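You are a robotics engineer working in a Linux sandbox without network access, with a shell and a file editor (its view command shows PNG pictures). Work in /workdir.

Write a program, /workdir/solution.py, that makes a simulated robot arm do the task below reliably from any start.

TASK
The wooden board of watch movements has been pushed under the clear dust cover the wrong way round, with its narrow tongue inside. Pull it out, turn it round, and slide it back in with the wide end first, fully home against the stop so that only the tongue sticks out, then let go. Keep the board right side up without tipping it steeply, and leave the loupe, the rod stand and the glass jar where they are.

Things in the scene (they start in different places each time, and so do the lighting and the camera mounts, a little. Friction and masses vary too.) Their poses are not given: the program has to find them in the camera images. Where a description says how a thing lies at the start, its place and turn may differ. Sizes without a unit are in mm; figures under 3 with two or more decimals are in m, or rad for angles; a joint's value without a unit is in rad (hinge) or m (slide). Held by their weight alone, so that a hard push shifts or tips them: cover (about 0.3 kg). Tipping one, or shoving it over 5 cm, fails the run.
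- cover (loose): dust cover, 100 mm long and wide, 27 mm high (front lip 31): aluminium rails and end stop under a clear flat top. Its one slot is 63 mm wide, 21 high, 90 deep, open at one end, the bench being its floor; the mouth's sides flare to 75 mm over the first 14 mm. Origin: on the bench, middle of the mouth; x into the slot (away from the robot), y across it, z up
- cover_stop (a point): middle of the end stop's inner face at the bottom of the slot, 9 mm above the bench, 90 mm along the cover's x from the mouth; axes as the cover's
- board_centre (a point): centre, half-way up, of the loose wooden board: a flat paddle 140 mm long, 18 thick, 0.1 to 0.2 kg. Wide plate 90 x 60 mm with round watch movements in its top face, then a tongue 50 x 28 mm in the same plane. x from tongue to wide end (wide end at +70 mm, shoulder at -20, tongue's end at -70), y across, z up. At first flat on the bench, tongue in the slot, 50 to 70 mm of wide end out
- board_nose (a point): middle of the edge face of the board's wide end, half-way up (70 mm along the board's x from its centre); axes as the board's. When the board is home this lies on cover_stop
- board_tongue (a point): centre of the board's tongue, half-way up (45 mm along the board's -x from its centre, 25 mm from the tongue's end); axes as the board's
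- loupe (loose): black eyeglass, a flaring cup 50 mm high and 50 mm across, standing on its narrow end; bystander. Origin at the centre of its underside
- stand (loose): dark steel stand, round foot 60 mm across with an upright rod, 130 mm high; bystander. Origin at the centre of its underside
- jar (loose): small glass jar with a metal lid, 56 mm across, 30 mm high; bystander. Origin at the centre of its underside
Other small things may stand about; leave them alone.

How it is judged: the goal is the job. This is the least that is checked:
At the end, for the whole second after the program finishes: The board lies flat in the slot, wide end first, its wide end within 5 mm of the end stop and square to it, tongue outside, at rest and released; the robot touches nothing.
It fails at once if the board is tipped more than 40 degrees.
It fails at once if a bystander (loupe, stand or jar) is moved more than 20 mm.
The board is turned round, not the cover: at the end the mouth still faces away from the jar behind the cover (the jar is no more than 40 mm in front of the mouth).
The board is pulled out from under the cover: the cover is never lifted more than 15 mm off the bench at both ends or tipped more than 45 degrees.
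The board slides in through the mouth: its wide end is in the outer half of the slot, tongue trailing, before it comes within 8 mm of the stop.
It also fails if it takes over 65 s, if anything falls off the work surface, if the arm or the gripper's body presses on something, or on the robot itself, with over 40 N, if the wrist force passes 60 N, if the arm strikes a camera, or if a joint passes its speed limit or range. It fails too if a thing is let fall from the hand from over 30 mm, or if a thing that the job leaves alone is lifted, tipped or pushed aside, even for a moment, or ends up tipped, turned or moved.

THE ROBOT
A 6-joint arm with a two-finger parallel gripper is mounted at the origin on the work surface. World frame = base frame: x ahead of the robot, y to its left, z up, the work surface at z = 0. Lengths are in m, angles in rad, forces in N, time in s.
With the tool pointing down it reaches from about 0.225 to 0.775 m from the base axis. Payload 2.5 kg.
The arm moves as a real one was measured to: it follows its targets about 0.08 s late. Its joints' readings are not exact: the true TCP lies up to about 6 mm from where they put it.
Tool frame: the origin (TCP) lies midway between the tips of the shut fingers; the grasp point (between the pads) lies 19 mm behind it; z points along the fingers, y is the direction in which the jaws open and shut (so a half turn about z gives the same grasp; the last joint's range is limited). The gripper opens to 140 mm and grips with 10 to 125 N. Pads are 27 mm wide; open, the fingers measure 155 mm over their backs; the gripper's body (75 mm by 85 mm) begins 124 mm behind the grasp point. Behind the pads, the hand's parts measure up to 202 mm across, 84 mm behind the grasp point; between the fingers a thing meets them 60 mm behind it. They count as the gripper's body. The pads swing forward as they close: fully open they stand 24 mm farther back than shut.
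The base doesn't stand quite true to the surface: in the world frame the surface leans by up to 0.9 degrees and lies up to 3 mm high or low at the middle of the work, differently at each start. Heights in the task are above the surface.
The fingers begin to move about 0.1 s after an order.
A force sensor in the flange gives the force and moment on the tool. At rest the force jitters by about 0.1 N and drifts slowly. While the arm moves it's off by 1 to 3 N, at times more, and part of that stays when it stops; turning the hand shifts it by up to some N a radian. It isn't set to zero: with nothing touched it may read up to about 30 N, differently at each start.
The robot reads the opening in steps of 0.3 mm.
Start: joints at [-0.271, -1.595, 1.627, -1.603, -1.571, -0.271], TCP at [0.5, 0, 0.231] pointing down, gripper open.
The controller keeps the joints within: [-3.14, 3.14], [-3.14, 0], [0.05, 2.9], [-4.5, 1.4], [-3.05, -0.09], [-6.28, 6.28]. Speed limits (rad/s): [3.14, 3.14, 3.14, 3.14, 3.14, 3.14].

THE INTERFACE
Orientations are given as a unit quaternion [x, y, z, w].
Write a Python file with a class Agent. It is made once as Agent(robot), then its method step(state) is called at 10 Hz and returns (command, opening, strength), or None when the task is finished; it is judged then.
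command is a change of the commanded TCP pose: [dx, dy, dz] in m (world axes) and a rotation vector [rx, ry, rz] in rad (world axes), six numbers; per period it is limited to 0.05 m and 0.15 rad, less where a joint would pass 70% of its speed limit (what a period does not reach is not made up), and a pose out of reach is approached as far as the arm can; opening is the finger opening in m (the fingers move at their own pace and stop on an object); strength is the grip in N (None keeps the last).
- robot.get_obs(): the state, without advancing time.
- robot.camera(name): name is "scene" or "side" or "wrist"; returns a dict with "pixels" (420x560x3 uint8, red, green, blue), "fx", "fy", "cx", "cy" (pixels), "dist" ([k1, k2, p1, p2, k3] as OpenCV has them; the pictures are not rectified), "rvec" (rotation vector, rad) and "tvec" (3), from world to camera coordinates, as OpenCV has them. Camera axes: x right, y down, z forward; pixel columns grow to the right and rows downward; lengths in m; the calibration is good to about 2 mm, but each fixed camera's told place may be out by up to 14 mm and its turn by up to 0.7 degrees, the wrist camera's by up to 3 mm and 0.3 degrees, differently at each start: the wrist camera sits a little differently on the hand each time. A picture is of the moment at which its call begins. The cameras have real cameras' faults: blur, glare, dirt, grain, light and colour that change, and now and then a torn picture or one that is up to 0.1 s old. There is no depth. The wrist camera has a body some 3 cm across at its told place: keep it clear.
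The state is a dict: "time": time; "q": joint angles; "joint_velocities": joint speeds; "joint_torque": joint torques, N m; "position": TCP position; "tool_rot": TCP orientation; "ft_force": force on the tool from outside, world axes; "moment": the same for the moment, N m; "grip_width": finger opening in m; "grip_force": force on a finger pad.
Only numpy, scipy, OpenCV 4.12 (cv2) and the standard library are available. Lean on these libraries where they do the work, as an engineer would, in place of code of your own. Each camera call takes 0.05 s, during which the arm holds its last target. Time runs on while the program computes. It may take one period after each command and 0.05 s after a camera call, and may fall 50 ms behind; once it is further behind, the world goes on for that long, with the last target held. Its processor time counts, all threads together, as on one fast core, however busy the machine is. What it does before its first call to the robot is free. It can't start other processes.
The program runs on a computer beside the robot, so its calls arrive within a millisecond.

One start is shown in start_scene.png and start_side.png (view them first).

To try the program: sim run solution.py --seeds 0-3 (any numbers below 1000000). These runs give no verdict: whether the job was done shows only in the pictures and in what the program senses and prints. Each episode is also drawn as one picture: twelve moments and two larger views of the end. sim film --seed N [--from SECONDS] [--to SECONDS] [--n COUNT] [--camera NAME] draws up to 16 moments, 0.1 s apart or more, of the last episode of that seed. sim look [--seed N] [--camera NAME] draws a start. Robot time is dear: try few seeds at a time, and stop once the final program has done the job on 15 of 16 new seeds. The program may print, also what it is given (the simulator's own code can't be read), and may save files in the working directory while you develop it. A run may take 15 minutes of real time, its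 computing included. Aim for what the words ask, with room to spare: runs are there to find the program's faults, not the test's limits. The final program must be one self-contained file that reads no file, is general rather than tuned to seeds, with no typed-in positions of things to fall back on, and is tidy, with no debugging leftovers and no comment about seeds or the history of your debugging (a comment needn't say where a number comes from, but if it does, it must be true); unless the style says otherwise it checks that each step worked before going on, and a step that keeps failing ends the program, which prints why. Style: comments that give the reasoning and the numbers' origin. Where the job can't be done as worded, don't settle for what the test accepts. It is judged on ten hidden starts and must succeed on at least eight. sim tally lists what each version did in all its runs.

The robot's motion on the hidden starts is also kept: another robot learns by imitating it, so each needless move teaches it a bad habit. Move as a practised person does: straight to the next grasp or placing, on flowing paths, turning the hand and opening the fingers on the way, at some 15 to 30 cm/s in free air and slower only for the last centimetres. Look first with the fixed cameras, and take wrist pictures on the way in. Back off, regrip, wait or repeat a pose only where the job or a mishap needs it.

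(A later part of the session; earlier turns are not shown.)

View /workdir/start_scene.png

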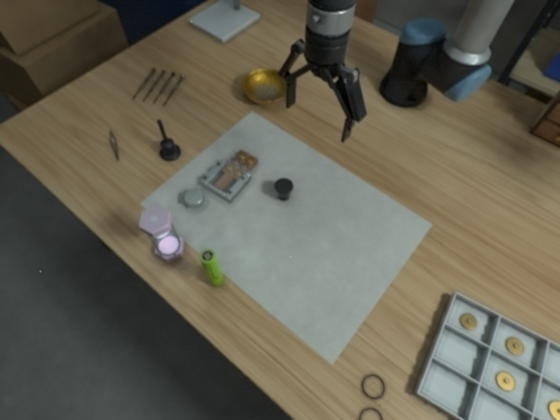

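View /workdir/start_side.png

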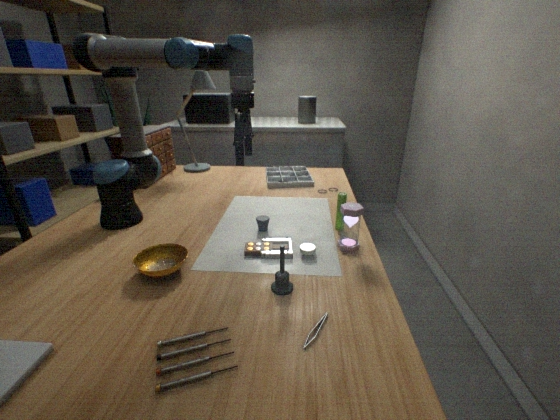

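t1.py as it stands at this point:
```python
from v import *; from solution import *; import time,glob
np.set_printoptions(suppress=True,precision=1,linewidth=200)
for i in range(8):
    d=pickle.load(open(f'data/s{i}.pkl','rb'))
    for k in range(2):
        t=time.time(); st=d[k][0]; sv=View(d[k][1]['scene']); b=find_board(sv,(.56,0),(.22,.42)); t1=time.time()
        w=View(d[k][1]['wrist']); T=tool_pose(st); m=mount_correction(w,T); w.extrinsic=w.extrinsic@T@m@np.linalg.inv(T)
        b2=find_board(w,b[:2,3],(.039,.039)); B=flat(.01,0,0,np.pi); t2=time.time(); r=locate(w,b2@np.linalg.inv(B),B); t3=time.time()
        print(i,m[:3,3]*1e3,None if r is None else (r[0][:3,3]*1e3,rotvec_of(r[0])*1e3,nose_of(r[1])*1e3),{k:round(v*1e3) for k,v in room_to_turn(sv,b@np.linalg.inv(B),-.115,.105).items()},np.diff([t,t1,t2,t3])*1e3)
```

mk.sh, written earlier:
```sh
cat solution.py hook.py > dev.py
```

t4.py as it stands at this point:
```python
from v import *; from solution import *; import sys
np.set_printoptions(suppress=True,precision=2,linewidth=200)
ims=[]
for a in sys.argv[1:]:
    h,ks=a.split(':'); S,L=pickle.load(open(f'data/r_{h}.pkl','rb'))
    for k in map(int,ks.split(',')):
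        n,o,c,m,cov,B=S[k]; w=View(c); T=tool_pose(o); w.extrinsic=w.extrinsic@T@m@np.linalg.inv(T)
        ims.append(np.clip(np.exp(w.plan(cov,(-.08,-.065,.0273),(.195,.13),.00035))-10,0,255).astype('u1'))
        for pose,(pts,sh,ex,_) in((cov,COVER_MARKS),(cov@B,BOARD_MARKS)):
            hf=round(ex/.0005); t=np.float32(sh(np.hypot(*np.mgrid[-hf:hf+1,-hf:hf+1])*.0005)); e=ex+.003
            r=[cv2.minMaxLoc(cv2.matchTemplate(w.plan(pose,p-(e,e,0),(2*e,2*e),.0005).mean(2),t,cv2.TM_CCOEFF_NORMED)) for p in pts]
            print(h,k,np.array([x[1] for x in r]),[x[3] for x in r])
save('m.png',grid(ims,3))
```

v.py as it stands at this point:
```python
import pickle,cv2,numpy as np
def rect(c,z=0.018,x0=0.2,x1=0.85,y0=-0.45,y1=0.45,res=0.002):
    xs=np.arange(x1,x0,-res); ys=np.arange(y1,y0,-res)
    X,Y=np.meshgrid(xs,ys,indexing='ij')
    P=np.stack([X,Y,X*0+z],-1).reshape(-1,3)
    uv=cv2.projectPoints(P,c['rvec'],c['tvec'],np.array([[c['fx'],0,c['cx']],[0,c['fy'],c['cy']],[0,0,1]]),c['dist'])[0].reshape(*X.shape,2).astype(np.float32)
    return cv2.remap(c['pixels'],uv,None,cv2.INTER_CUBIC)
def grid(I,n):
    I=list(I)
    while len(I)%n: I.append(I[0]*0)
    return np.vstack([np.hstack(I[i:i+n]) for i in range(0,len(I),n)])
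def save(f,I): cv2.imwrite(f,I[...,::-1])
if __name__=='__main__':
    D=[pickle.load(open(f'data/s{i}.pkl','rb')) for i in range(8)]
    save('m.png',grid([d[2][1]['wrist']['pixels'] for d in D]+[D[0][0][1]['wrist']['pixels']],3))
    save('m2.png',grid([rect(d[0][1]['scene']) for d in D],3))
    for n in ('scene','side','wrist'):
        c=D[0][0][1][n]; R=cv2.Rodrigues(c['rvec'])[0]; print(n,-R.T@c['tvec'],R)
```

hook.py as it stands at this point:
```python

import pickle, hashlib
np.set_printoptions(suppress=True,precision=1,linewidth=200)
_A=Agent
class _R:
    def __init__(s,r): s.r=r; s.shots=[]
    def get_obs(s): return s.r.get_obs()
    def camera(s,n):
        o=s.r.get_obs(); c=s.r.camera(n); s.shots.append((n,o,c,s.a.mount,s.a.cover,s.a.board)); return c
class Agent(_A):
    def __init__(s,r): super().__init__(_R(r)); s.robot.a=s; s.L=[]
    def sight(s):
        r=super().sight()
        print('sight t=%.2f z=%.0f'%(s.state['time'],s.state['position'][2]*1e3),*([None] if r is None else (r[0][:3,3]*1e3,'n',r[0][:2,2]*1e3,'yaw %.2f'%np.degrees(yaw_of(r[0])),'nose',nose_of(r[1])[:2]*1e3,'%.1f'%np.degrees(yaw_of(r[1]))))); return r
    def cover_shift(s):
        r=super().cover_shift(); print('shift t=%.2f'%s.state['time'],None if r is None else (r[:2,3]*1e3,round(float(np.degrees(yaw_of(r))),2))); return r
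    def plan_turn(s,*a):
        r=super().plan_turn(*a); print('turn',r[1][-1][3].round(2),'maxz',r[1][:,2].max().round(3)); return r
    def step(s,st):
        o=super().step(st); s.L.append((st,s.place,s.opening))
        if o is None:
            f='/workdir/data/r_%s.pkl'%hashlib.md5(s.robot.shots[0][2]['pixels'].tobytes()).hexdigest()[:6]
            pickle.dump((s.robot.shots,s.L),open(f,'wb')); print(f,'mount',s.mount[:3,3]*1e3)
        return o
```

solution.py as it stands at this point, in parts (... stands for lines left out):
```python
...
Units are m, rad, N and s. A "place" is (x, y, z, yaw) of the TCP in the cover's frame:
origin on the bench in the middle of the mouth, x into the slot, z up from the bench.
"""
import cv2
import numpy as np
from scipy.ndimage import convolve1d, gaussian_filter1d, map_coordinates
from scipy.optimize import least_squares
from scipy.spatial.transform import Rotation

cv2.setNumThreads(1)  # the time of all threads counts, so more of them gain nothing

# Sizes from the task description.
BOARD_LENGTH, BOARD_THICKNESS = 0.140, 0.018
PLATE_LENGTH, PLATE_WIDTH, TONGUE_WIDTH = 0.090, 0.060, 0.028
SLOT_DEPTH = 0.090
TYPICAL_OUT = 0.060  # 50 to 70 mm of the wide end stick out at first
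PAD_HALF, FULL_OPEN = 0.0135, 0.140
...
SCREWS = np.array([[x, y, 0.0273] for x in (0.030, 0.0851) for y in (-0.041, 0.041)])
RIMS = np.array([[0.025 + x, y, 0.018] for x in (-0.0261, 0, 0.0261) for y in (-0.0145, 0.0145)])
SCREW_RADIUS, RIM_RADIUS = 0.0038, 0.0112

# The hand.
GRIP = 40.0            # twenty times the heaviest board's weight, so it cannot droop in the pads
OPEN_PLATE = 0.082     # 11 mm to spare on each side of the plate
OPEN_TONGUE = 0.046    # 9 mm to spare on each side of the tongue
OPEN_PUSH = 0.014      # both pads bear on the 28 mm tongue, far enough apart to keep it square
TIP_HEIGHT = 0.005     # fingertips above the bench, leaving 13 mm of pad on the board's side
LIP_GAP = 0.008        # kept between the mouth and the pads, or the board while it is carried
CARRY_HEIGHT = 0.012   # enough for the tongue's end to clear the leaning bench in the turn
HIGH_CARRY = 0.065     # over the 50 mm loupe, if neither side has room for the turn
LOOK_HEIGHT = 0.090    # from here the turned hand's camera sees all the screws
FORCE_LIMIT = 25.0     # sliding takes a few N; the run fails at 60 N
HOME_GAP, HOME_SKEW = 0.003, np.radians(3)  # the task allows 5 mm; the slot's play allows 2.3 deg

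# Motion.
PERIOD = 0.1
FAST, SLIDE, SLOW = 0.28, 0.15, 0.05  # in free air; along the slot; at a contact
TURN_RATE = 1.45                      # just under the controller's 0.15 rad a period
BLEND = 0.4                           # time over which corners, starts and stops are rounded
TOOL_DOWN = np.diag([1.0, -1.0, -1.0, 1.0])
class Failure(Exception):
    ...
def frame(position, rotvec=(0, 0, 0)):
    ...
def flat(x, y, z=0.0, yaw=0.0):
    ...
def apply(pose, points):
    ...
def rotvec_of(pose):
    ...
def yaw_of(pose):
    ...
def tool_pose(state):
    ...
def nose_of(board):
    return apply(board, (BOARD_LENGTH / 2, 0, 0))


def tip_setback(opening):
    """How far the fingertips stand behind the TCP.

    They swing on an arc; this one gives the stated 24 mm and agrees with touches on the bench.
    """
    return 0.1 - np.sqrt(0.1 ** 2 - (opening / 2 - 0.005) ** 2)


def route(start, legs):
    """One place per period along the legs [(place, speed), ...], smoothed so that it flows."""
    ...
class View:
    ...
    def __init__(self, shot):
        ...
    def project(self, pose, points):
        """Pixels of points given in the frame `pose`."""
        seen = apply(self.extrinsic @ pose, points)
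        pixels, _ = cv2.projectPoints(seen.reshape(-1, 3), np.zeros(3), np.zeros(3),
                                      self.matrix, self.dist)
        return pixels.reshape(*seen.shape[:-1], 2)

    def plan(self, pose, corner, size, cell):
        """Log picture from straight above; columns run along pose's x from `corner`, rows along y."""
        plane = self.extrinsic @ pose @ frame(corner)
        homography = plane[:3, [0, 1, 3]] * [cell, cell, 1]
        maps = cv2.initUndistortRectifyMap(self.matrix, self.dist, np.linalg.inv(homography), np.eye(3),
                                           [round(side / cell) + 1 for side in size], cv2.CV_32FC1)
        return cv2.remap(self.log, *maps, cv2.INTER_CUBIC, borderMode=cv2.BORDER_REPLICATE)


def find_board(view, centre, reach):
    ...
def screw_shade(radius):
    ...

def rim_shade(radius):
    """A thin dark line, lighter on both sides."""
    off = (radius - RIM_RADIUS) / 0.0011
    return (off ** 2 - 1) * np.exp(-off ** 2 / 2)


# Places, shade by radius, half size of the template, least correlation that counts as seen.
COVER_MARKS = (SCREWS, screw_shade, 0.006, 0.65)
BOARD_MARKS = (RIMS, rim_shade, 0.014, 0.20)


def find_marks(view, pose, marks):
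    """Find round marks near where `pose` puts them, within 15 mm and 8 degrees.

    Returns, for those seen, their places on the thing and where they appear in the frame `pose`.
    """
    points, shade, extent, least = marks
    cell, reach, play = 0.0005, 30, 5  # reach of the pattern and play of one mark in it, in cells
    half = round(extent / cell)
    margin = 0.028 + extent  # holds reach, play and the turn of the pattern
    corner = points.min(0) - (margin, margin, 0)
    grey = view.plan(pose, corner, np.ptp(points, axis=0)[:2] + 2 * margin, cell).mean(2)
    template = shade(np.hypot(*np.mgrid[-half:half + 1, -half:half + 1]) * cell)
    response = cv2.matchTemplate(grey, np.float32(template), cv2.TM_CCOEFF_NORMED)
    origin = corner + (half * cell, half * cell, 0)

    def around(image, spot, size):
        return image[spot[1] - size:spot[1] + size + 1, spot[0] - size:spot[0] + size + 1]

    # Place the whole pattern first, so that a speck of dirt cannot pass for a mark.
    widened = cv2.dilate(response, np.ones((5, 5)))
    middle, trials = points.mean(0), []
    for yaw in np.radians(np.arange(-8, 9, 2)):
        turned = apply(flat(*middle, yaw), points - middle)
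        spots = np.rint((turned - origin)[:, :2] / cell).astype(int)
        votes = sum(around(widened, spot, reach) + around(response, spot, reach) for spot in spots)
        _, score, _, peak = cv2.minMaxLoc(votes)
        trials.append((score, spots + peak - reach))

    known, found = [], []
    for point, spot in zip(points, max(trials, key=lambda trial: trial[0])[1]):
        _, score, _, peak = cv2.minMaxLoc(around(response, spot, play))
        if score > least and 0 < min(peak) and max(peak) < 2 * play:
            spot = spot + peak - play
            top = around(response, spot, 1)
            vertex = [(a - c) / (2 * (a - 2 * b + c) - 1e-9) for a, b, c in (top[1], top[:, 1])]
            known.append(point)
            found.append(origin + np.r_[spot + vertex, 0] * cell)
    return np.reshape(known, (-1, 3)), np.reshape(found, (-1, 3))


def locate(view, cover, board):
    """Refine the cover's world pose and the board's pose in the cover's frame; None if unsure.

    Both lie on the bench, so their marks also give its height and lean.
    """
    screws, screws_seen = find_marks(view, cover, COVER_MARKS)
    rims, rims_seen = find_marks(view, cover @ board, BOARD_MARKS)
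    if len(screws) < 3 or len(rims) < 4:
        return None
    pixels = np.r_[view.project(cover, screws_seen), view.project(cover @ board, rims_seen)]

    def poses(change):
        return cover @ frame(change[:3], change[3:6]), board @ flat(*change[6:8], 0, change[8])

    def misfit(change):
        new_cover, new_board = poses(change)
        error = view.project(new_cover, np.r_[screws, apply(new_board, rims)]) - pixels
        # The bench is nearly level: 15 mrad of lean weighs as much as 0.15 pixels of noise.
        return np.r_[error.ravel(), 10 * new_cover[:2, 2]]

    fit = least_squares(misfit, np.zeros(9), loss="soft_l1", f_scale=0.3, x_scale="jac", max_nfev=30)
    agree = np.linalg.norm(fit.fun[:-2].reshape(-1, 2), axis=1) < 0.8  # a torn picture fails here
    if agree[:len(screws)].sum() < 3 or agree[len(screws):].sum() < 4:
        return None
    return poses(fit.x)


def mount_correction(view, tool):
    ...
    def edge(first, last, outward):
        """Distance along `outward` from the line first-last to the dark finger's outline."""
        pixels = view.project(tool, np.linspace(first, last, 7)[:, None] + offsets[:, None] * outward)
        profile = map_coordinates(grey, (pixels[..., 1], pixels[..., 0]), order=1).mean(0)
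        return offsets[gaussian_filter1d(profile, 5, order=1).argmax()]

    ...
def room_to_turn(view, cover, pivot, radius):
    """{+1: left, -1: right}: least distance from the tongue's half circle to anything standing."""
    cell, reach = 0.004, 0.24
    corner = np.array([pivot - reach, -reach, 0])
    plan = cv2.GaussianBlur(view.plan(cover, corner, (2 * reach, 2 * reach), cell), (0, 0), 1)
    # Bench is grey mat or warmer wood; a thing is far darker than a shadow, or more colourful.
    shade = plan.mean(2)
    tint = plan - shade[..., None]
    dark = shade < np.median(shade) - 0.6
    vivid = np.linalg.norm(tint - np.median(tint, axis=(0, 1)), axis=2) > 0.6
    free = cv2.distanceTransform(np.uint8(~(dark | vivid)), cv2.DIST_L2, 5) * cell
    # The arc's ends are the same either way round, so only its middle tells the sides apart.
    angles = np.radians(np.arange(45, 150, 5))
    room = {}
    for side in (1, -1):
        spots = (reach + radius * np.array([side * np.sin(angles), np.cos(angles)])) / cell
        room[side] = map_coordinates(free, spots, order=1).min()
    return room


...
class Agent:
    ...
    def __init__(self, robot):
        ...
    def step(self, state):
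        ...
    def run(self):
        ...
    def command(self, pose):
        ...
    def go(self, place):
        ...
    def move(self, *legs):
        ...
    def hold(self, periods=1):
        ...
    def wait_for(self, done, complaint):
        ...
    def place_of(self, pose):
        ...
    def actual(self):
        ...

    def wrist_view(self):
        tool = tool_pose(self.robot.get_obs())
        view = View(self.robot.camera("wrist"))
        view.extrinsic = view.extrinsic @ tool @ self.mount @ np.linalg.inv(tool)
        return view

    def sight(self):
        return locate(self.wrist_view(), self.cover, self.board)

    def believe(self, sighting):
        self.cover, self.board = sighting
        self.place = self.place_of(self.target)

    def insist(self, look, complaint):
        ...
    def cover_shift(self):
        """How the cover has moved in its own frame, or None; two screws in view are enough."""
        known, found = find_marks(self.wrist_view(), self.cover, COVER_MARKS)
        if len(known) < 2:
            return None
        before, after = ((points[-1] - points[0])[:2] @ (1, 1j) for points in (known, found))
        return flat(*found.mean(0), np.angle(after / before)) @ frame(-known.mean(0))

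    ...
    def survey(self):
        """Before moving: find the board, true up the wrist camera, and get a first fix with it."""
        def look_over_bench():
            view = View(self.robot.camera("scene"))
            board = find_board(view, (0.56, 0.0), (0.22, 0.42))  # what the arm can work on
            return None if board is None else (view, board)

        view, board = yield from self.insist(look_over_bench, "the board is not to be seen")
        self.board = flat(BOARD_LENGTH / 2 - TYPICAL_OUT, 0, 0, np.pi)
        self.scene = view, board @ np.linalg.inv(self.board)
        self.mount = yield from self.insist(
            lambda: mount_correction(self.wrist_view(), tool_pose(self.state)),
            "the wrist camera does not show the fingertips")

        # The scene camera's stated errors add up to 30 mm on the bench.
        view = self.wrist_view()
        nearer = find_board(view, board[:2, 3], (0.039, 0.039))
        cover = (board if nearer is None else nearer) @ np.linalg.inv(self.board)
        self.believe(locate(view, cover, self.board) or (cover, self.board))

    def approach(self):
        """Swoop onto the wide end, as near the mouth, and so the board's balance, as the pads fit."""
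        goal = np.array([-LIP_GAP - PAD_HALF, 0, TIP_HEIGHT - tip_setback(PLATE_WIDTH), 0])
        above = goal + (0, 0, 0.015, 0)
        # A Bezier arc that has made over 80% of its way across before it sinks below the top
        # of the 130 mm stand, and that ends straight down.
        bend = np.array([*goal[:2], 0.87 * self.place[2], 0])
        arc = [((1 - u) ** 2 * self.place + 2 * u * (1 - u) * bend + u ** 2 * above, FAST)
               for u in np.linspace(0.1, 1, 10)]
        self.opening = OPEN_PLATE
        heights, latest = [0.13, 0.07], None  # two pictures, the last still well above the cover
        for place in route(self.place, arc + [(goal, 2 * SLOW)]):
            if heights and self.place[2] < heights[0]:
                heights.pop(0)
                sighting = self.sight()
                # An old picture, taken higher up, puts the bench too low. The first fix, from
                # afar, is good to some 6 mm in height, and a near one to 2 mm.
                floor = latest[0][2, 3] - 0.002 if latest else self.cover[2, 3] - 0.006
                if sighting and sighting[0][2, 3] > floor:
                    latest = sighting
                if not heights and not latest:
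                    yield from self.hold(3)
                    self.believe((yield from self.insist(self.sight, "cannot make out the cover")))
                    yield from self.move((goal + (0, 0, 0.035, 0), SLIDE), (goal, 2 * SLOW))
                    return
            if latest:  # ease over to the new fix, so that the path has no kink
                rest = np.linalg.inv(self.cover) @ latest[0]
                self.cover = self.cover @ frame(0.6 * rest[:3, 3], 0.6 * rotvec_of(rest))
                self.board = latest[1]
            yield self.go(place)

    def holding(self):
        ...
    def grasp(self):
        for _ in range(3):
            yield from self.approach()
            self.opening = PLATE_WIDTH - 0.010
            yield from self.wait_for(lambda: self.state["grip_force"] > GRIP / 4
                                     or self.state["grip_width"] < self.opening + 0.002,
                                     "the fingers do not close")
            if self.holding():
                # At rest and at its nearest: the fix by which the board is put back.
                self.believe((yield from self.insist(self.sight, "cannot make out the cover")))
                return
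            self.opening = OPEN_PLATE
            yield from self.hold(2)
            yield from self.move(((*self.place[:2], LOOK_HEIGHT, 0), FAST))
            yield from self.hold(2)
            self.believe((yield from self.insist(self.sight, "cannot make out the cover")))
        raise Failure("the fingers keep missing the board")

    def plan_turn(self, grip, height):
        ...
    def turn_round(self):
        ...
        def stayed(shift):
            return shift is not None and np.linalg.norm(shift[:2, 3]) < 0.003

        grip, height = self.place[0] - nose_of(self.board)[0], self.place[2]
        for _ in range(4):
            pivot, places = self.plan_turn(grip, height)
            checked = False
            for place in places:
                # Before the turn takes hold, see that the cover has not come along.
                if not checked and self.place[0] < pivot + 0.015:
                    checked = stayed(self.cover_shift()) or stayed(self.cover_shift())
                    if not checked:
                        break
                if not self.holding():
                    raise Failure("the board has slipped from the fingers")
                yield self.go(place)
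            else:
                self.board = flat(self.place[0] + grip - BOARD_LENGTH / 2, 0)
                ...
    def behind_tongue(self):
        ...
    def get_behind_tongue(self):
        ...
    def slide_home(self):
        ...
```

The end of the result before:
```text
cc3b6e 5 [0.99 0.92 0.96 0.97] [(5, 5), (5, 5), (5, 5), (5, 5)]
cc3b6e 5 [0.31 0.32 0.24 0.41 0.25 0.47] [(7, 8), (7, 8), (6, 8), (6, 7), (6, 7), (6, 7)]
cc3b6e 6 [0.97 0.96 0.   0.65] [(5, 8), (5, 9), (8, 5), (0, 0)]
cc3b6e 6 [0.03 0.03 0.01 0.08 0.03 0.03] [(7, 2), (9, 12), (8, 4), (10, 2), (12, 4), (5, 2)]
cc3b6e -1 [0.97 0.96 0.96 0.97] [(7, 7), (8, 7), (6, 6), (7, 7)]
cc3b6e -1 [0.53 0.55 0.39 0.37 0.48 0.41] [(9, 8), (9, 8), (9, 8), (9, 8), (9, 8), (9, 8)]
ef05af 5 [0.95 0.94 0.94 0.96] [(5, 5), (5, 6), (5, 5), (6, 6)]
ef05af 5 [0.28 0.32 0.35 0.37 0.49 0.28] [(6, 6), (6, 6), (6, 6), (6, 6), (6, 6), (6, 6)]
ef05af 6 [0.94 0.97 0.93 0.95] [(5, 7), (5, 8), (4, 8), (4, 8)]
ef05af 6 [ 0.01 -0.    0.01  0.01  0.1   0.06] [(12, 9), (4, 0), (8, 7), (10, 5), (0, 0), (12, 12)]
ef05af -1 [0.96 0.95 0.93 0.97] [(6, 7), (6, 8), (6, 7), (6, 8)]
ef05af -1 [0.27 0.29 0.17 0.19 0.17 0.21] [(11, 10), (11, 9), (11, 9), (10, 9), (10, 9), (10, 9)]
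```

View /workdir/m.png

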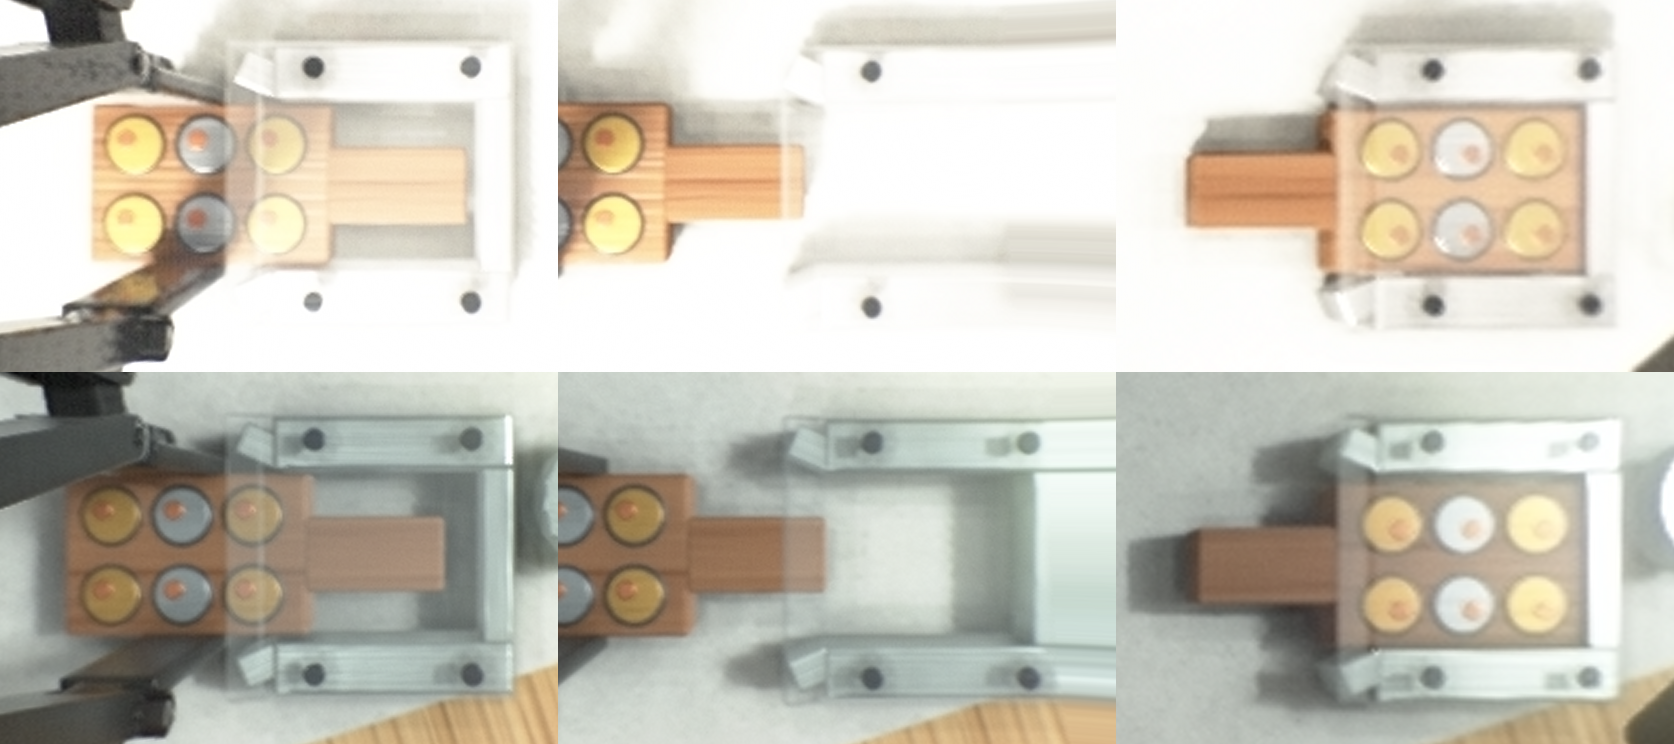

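```bash
cd /workdir; python3 - <<'E'
s=open('solution.py').read()
def rep(a,b):
    global s; assert s.count(a)==1,a; s=s.replace(a,b)
rep("0.025 + x","0.026 + x")
rep("from scipy.spatial","from scipy.signal import find_peaks\nfrom scipy.spatial")
rep('''    response = cv2.matchTemplate(grey, np.float32(template), cv2.TM_CCOEFF_NORMED)
''','''    # Compare fine detail only: a movement's face can be anything from dull to dazzling.
    details = [image - cv2.GaussianBlur(image, (0, 0), 0.002 / cell)
               for image in (grey, np.float32(template))]
    response = cv2.matchTemplate(*details, cv2.TM_CCOEFF_NORMED)
''')
rep("0.006, 0.65)","0.006, 0.7)"); rep("0.014, 0.20)","0.014, 0.25)")
rep('''            known.append(point)
            found.append(origin + np.r_[spot + vertex, 0] * cell)
''','''            seen = origin + np.r_[spot + vertex, 0] * cell
            if view.shows(pose, seen):
                known.append(point)
                found.append(seen)
''')
rep('''    def plan(self''','''    def shows(self, pose, point):
        """Whether a point is in the picture, by more than a screw's radius of about 6 pixels."""
        pixel = self.project(pose, point)
        return np.all(pixel > 8) and np.all(pixel + 8 < self.pixels.shape[1::-1])

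    def plan(self''')
rep('''        return offsets[gaussian_filter1d(profile, 5, order=1).argmax()]
''','''        rise = gaussian_filter1d(profile, 5, order=1)
        peaks, _ = find_peaks(rise, height=rise.max() / 2)  # any after the first are background
        return offsets[peaks[0] if len(peaks) else 0]
''')
rep('''None; two screws in view are enough."""''','''None if no screw is seen."""''')
rep('''        if len(known) < 2:
            return None
        before, after = ((points[-1] - points[0])[:2] @ (1, 1j) for points in (known, found))
        return flat(*found.mean(0), np.angle(after / before)) @ frame(-known.mean(0))
''','''        if len(known) == 0:
            return None
        before, after = ((points[-1] - points[0])[:2] @ (1, 1j) for points in (known, found))
        turn = np.angle(after / before) if len(known) > 1 else 0.0
        return flat(*found.mean(0), turn) @ frame(-known.mean(0))
''')
rep('''        view, board = yield from self.insist(look_over''','''        def true_up():
            """Correct the mount; done when a picture shows the fingertips within 1 mm of true."""
            view = self.wrist_view()
            rest = mount_correction(view, tool_pose(self.state))
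            if rest is not None and np.linalg.norm(rest[:3, 3]) < 0.001:
                self.mount = self.mount @ rest
                return view
            self.mount = np.eye(4) if rest is None else self.mount @ rest
            return None

        view, board = yield from self.insist(look_over''')
rep('''        self.mount = yield from self.insist(
            lambda: mount_correction(self.wrist_view(), tool_pose(self.state)),
            "the wrist camera does not show the fingertips")
''','''        view = true_up() or (yield from self.insist(true_up, "cannot make out the fingertips"))
''')
rep('''on the bench.
        view = self.wrist_view()
''','''on the bench.
''')
rep("good to some 6 mm","good to some 4 mm"); rep("self.cover[2, 3] - 0.006","self.cover[2, 3] - 0.004")
rep('''                self.board = latest[1]
''','''                self.board = latest[1]
            if self.place[2] < goal[2] + 0.001:  # the arm catches up while the fingers get going
                self.opening = SHUT_PLATE
''')
rep("self.opening = PLATE_WIDTH - 0.010","self.opening = SHUT_PLATE")
rep("OPEN_TONGUE = ","SHUT_PLATE = 0.050     # well under the plate's width, so that the fingers stop on it\nOPEN_TONGUE = ")
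rep('''                # At rest and at its nearest: the fix by which the board is put back.
                self.believe((yield from self.insist(self.sight, "cannot make out the cover")))
''','''                # At rest and at its nearest: the best fix to put the board back by. Should
                # glare spoil it, the one from the way in is good to about a millimetre.
                self.believe(self.sight() or self.sight() or (self.cover, self.board))
''')
rep('''                    raise Failure("the board has slipped from the fingers")
''','''                    raise Failure("the board has slipped from the fingers")
                if count == len(places):  # the board is down by the time the fingers respond
                    self.opening = OPEN_PLATE
''')
rep("            for place in places:\n","            for count, place in enumerate(places, 1):\n")
open('solution.py','w').write(s)
t=open('t4.py').read().replace("w.plan(pose,p-(e,e,0),(2*e,2*e),.0005).mean(2),t,","hp(w.plan(pose,p-(e,e,0),(2*e,2*e),.0005).mean(2)),hp(t),").replace("ims=[]","ims=[];hp=lambda i:i-cv2.GaussianBlur(i,(0,0),4)")
open('t4.py','w').write(t)
E
python3 t4.py cc3b6e:5,6,-1 ef05af:5,6,-1; python3 t1.py | awk 'NR%2'; sh mk.sh; sim run dev.py --seeds 1-6
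```

```text
cc3b6e 5 [0.93 0.75 0.89 0.91] [(5, 5), (5, 5), (5, 5), (5, 5)]
cc3b6e 5 [0.67 0.58 0.59 0.6  0.67 0.67] [(5, 8), (5, 8), (4, 8), (3, 7), (4, 7), (4, 7)]
cc3b6e 6 [0.9  0.86 0.32 0.43] [(5, 8), (5, 9), (12, 10), (0, 0)]
cc3b6e 6 [0.09 0.11 0.07 0.13 0.11 0.12] [(3, 3), (0, 8), (5, 4), (8, 2), (12, 4), (12, 2)]
cc3b6e -1 [0.9  0.89 0.93 0.89] [(7, 7), (8, 8), (7, 7), (7, 7)]
cc3b6e -1 [0.66 0.67 0.63 0.63 0.59 0.57] [(7, 8), (8, 8), (7, 8), (7, 8), (7, 8), (7, 8)]
ef05af 5 [0.91 0.87 0.91 0.9 ] [(5, 5), (6, 5), (5, 5), (6, 6)]
ef05af 5 [0.56 0.58 0.65 0.73 0.65 0.58] [(5, 6), (4, 6), (4, 6), (4, 6), (4, 6), (4, 6)]
ef05af 6 [0.9  0.9  0.92 0.92] [(6, 7), (6, 8), (5, 7), (5, 8)]
ef05af 6 [0.08 0.08 0.08 0.05 0.13 0.07] [(12, 7), (12, 6), (6, 6), (7, 5), (0, 0), (12, 12)]
ef05af -1 [0.92 0.91 0.82 0.91] [(7, 7), (7, 7), (6, 7), (7, 8)]
ef05af -1 [0.53 0.57 0.5  0.52 0.46 0.54] [(9, 9), (9, 9), (9, 9), (8, 9), (8, 9), (8, 9)]
0 [-1.7  1.3 -1.3] (array([620.6,  61. ,   7.1]), array([  11.7,  -11.3, -324.8]), array([-55.7,   0.8,   0. ])) {1: 89, -1: 122} [51.8 45.4 28.3]
1 [-1.5 -1.5  0.1] (array([557.8, 230.4,   4.8]), array([ -2.9,   3.4, 329.9]), array([-63.8,  -0.5,   0. ])) {1: 82, -1: 79} [49.3 41.6 22.2]
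2 [-2.   1.3  0.9] (array([ 538.7, -148.6,    1.2]), array([  -0.9,  -10.6, -269.9]), array([-59.3,   1.5,   0. ])) {1: 53, -1: 65} [46.2 41.  18.8]
3 [ 0.2  0.6 -0.8] (array([ 574.8, -112.7,   -0.3]), array([ -1.2, -19.7,  70.5]), array([-68.3,   0.9,   0. ])) {1: 62, -1: 68} [47.2 42.1 27.3]
4 [0.6 0.7 2.7] (array([662.9,   4.8,   7.7]), array([   4.4,   -2.8, -277.8]), array([-59.3,   0.8,   0. ])) {1: 71, -1: 43} [46.7 42.7 22. ]
5 [2.2 1.3 1.7] (array([536.7,  80.3,   4.2]), array([   7.3,   -8.1, -133.8]), array([-68.6,   0.6,   0. ])) {1: 109, -1: 44} [47.3 44.7 25.9]
6 [-0.1  1.5 -1.8] (array([569.5, -40.9,   6.6]), array([  1.9,   0.1, -74.1]), array([-52.6,   0.8,   0. ])) {1: 62, -1: 60} [49.7 43.8 27.5]
7 [-0.4 -0.1 -0.1] (array([587.6, -14. ,   5.5]), array([   5.4,   -9.8, -177.9]), array([-64.6,   0.6,   0. ])) {1: 79, -1: 60} [50.2 43.9 25.4]
seed 1: ran (10.4 s)
  peaks (forces smoothed over 0.04 s; joint_speed as a share of its limit): {'wrist_N': 8.27, 'joint_speed': 0.45}
  printed:
    sight t=1.25 z=131 [559.9 232.2   4. ] n [0.4 5.5] yaw 18.97 nose [-64.1  -0.2] 180.0
    sight t=1.50 z=81 [559.7 231.9   3.9] n [4.8 3.3] yaw 18.96 nose [-64.1  -0.1] 179.9
    sight t=2.25 z=6 [559.6 231.6   3.7] n [-2.  -3.1] yaw 18.92 nose [-63.9   0.1] 179.9
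    turn 3.14 maxz 0.014
    shift t=3.00 (array([-0.7,  0.7]), 0.2)
    sight t=9.05 z=94 [559.1 232.4   4.4] n [ 5.5 -0.4] yaw 18.69 nose [90.9  0.9] 0.1
    The board is home: seen -0.9 mm from the stop and 0.1 degrees off square
    /workdir/data/r_ef05af.pkl mount [-1.5 -1.5  0.1]
seed 2: ran (10.2 s)
  peaks (forces smoothed over 0.04 s; joint_speed as a share of its limit): {'wrist_N': 9.55, 'joint_speed': 0.47}
  printed:
    sight t=1.05 z=129 [ 535.3 -149.9    1.5] n [-8.7 -3.7] yaw -15.55 nose [-59.2   1.7] 179.5
    sight t=1.30 z=77 [ 534.6 -149.7    1.3] n [-9.5 -4.9] yaw -15.52 nose [-59.1   1.6] 179.4
    sight t=2.05 z=3 [ 534.2 -149.4    0.9] n [-22.6  -5.9] yaw -15.46 nose [-58.8   0.3] 179.8
    turn -3.14 maxz 0.014
    shift t=2.90 (array([-0.5,  1. ]), -0.03)
    sight t=8.85 z=90 [ 534.3 -148.6    2. ] n [ -6.8 -11.7] yaw -15.48 nose [90.   0.9] -0.0
    The board is home: seen -0.0 mm from the stop and -0.0 degrees off square
    /workdir/data/r_1378f9.pkl mount [-2.1  1.2  1. ]
seed 3: ran (10.2 s)
  peaks (forces smoothed over 0.04 s; joint_speed as a share of its limit): {'wrist_N': 9.05, 'joint_speed': 0.46}
  printed:
    sight t=0.95 z=147 [ 572.4 -114.3   -0.2] n [-18.3  -5.6] yaw 4.11 nose [-68.1   1.1] 179.4
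    sight t=1.30 z=71 [ 571.4 -114.5   -0.3] n [-18.6  -6. ] yaw 4.17 nose [-68.1   1. ] 179.4
    sight t=2.05 z=1 [ 571.1 -114.4   -0.5] n [-30.   -8.5] yaw 4.12 nose [-68.    0.4] 179.6
    turn -3.14 maxz 0.014
    shift t=2.80 (array([-0.8,  0.4]), 0.33)
    sight t=8.85 z=88 [ 571.4 -114.3    0.4] n [-20.1  -1.5] yaw 4.04 nose [90.1  1.4] 0.1
    The board is home: seen -0.1 mm from the stop and 0.1 degrees off square
    /workdir/data/r_074585.pkl mount [ 0.2  0.6 -1. ]
seed 4: ran (10.28 s, 0.08 s of it while the program computed)
  peaks (forces smoothed over 0.04 s; joint_speed as a share of its limit): {'wrist_N': 8.39, 'joint_speed': 0.46}
  printed:
    sight t=1.13 z=132 [662.2   3.2   6.6] n [ 1.9 -3.9] yaw -16.01 nose [-59.2   0.7] 179.6
    sight t=1.38 z=80 [661.6   2.9   6.2] n [ 1.2 -3.6] yaw -15.98 nose [-59.1   0.8] 179.6
    sight t=2.13 z=8 [661.4   2.6   6. ] n [-12.3   0.7] yaw -16.02 nose [-59.1   1.1] 179.5
    turn 3.14 maxz 0.014
    shift t=2.98 (array([-0.5,  1.4]), 0.16)
    sight t=8.93 z=95 [661.7   3.4   7. ] n [ 1.8 -0.2] yaw -16.20 nose [89.9  1.8] 0.1
    The board is home: seen 0.1 mm from the stop and 0.1 degrees off square
    /workdir/data/r_6bc496.pkl mount [0.6 0.7 2.7]
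seed 5: ran (10.1 s)
  peaks (forces smoothed over 0.04 s; joint_speed as a share of its limit): {'wrist_N': 9.3, 'joint_speed': 0.45}
  printed:
    sight t=0.85 z=151 [536.9  80.9   4.1] n [-1.6 -4.6] yaw -7.63 nose [-68.6   0.7] 179.5
    sight t=1.20 z=74 [536.4  81.    4.1] n [-0.6 -7.3] yaw -7.69 nose [-68.6   0.6] 179.6
    sight t=1.95 z=6 [536.2  80.9   3.9] n [-11.3  -8.2] yaw -7.69 nose [-68.4   0.5] 179.6
    turn 3.14 maxz 0.014
    shift t=2.70 (array([-0.7,  0.9]), 0.22)
    sight t=8.75 z=93 [536.   82.1   4.8] n [ -5.1 -15.2] yaw -7.84 nose [90.3  2. ] 0.0
    The board is home: seen -0.3 mm from the stop and 0.0 degrees off square
    /workdir/data/r_a41500.pkl mount [2.1 1.4 1.9]
seed 6: ran (10.1 s)
  peaks (forces smoothed over 0.04 s; joint_speed as a share of its limit): {'wrist_N': 8.43, 'joint_speed': 0.45}
  printed:
    sight t=0.85 z=135 [568.3 -42.    5.8] n [-1.3 -1.5] yaw -4.25 nose [-52.7   0.9] 179.8
    sight t=1.10 z=81 [567.5 -42.1   5.9] n [ 4.8 -4.2] yaw -4.25 nose [-52.5   0.9] 179.8
    sight t=1.85 z=8 [567.2 -42.2   6.2] n [-2.6 -7.7] yaw -4.21 nose [-52.    0.8] 179.6
    turn 3.14 maxz 0.014
    shift t=2.70 (array([-0.5,  1. ]), 0.07)
    sight t=8.75 z=96 [568.1 -41.8   6.2] n [-0.6  0.4] yaw -4.39 nose [89.8  1.2] 0.1
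    The board is home: seen 0.2 mm from the stop and 0.1 degrees off square
    /workdir/data/r_e10eac.pkl mount [-0.2  1.4 -1.8]
seed 1 drawn, picture: /workdir/pics/film_20_1.png
seed 2 drawn, picture: /workdir/pics/film_20_2.png
seed 3 drawn, picture: /workdir/pics/film_20_3.png
seed 4 drawn, picture: /workdir/pics/film_20_4.png
seed 5 drawn, picture: /workdir/pics/film_20_5.png
seed 6 drawn, picture: /workdir/pics/film_20_6.png
6 run
```

```bash
cd /workdir; python3 - <<'E'
s=open('solution.py').read()
def rep(a,b):
    global s; assert s.count(a)==1,a; s=s.replace(a,b)
rep("0.006, 0.7)","0.006, 0.6)"); rep("0.014, 0.25)","0.014, 0.25)")
rep("counts as seen.\n","counts as seen\n# (in sample pictures screws scored about 0.9 and rims about 0.6).\n")
rep("def locate(view, cover, board):","def locate(view, cover, board, keep_lean=False):")
rep('''        # The bench is nearly level: 15 mrad of lean weighs as much as 0.15 pixels of noise.
        return np.r_[error.ravel(), 10 * new_cover[:2, 2]]
''','''        # The bench is nearly level: 15 mrad of lean weighs as much as 0.15 pixels of noise.
        lean = 1000 * change[3:5] if keep_lean else 10 * new_cover[:2, 2]
        return np.r_[error.ravel(), lean]
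''')
rep('''    def sight(self):
        return locate(self.wrist_view(), self.cover, self.board)''','''    def sight(self, keep_lean=False):
        return locate(self.wrist_view(), self.cover, self.board, keep_lean)''')
rep('''                self.believe(self.sight() or self.sight() or (self.cover, self.board))
''','''                # The lean is kept, since a new one would tilt the held board in the slot.
                self.believe(self.sight(keep_lean=True) or self.sight(keep_lean=True)
                             or (self.cover, self.board))
''')
open('solution.py','w').write(s)
E
sed -i 's/def sight(s):/def sight(s,**k):/; s/super().sight()/super().sight(**k)/' hook.py; sh mk.sh; cp dev.py fault.py; cat >> fault.py <<'E'
_B=Agent
class Agent(_B):
    """Injected: blind on the way in, first grasp deemed a miss, a false cover shift, a first push 7 mm short."""
    ns=0; nh=0; nc=0
    def sight(s,**k):
        s.ns+=1; r=super().sight(**k); return None if s.ns<=2 else r
    def holding(s):
        s.nh+=1; return s.nh>1 and super().holding()
    def cover_shift(s):
        s.nc+=1; r=super().cover_shift(); return flat(-.01,0) if s.nc<=2 else r
    def slide_home(s):
        s.cover=s.cover@flat(-.007,0); s.board=flat(.007,0)@s.board; s.place=s.place_of(s.target)
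        yield from super().slide_home()
E
sim run fault.py --seeds 7; python3 t4.py a41500:5,-1 6bc496:-1 >/dev/null; cp m.png m2.png
cat > t5.py <<'E'
from v import *; import solution as S; from solution import *
ims=[]; dt=cv2.distanceTransform
def spy(m,*a): spy.m=m; return dt(m,*a)
cv2.distanceTransform=spy
for i in list(range(8))+[2,5]:
    d=pickle.load(open(f'data/s{i}.pkl','rb')); sv=View(d[0][1]['scene']); c=find_board(sv,(.56,0),(.22,.42))@np.linalg.inv(flat(.01,0,0,np.pi))
    if len(ims)>=8: c=flat(.49,-.24,0,-.15)
    print(room_to_turn(sv,c,-.115,.105))
    I=np.clip(np.exp(sv.plan(c,(-.355,-.24,0),(.48,.48),.004))-10,0,255).astype('u1'); I[spy.m==0,2]=255
    I=cv2.resize(I,None,fx=3,fy=3); cv2.circle(I,(181,181),79,(255,0,0)); ims.append(I)
save('m.png',grid(ims,5))
E
python3 t5.py
```

View /workdir/m.png

View /workdir/m2.png

```text
seed 7: ran (16.45 s)
  peaks (forces smoothed over 0.04 s; joint_speed as a share of its limit): {'wrist_N': 8.62, 'joint_speed': 0.45}
  printed:
    sight t=0.80 z=136 [586.8 -14.6   4.8] n [-8.3 -6.1] yaw -10.20 nose [-64.6   0.7] -179.6
    sight t=1.05 z=82 [586.4 -14.6   4.6] n [ -9.6 -10.1] yaw -10.19 nose [-64.5   0.6] -179.6
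    sight t=1.40 z=61 [586.6 -14.6   4.6] n [-19.  -12.6] yaw -10.17 nose [-64.6   0.7] -179.8
    sight t=3.85 z=94 [586.8 -14.9   4.8] n [-19.   -6.6] yaw -10.18 nose [-64.5   0.1] -179.6
    sight t=3.85 z=94 [586.8 -14.8   4.8] n [-19.2  -6.6] yaw -10.19 nose [-64.4   0.1] -179.6
    sight t=4.25 z=85 [586.4 -14.8   4.5] n [-12.8  -6.6] yaw -10.17 nose [-64.4   0.2] -179.6
    sight t=5.10 z=6 [586.1 -14.7   4.6] n [-12.8  -6.6] yaw -10.18 nose [-64.    0.1] -179.9
    turn 3.14 maxz 0.014
    shift t=5.85 (array([-0.6,  0.7]), 0.23)
    shift t=5.85 (array([-0.4,  1.1]), -0.04)
    shift t=6.15 (array([0.3, 1.1]), -0.03)
    turn 3.14 maxz 0.014
    shift t=6.15 (array([-0., -0.]), -0.0)
    sight t=12.35 z=94 [586.  -13.7   5.3] n [-14.8 -13.5] yaw -10.20 nose [84.1  1.2] -0.1
    sight t=15.10 z=95 [586.6 -13.7   5.1] n [-16.9 -13.3] yaw -10.30 nose [90.   0.9] 0.1
    The board is home: seen 0.0 mm from the stop and 0.1 degrees off square
    /workdir/data/r_d5c9b1.pkl mount [-0.4 -0.1 -0.1]
seed 7 drawn, picture: /workdir/pics/film_21_7.png
1 run
{1: np.float32(0.08941184), -1: np.float32(0.12223663)}
{1: np.float32(0.08232235), -1: np.float32(0.079134755)}
{1: np.float32(0.052624244), -1: np.float32(0.06504028)}
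{1: np.float32(0.06233476), -1: np.float32(0.067787044)}
{1: np.float32(0.07137913), -1: np.float32(0.042591535)}
{1: np.float32(0.10933541), -1: np.float32(0.043836646)}
{1: np.float32(0.061642896), -1: np.float32(0.059843224)}
{1: np.float32(0.07859153), -1: np.float32(0.05960864)}
{1: np.float32(0.061409082), -1: np.float32(0.0)}
{1: np.float32(0.016942121), -1: np.float32(0.0018768908)}
```

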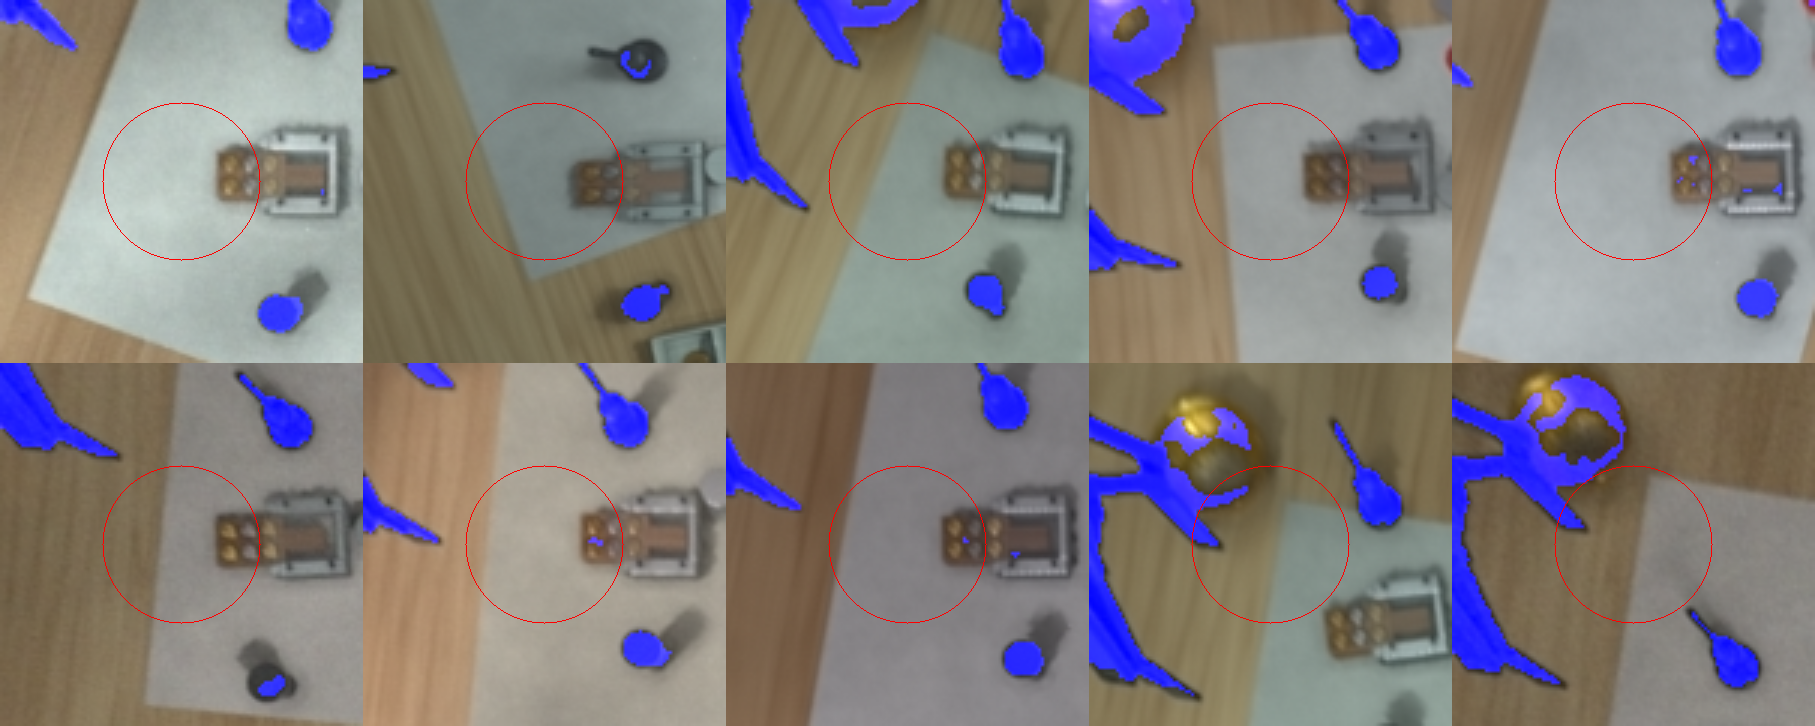

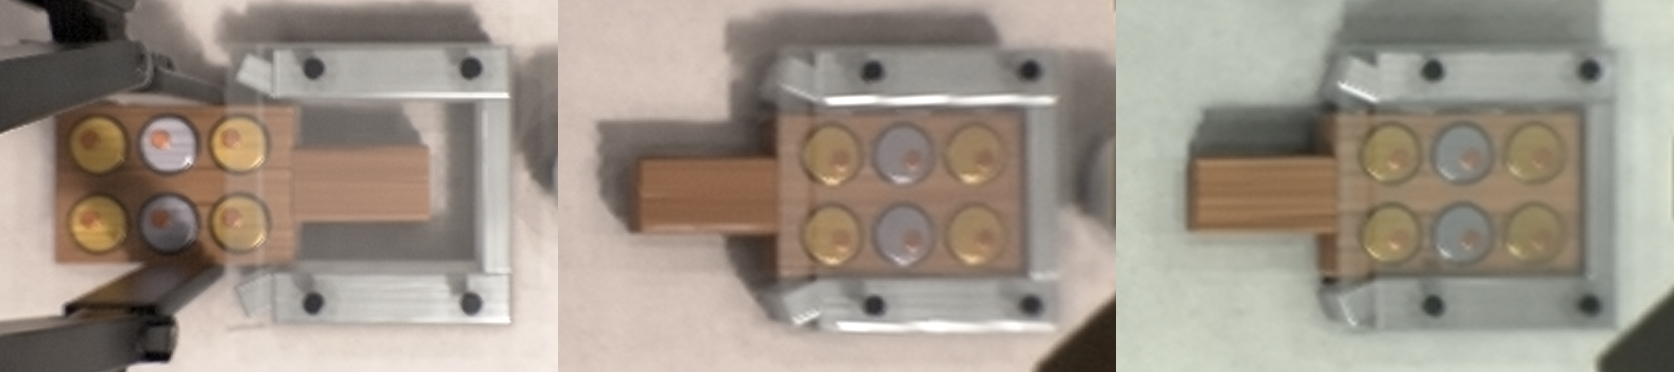

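```bash
cd /workdir; python3 - <<'E'
s=open('solution.py').read()
def rep(a,b):
    global s; assert s.count(a)==1,a; s=s.replace(a,b)
rep("np.median(shade) - 0.6","np.median(shade) - 0.5")
rep("FORCE_LIMIT = 25.0     # sliding takes a few N; the run fails at 60 N","FORCE_LIMIT = 30.0     # half the allowed 60 N; the half turn alone shifts the reading by some 10 N")
open('solution.py','w').write(s)
E
sh mk.sh; for s in $(seq 100 135); do sim look --seed $s --camera wrist; done | cut -d' ' -f2 > l.txt; python3 -c "
from v import *
I=[]
for k,f in enumerate(open('l.txt').read().split()):
    i=cv2.resize(cv2.imread(f)[:340],None,fx=.6,fy=.6,interpolation=cv2.INTER_AREA); cv2.putText(i,str(100+k),(135,195),0,.6,(0,0,255),2); I.append(i)
cv2.imwrite('m.png',grid(I,6))"
```

View /workdir/m.png

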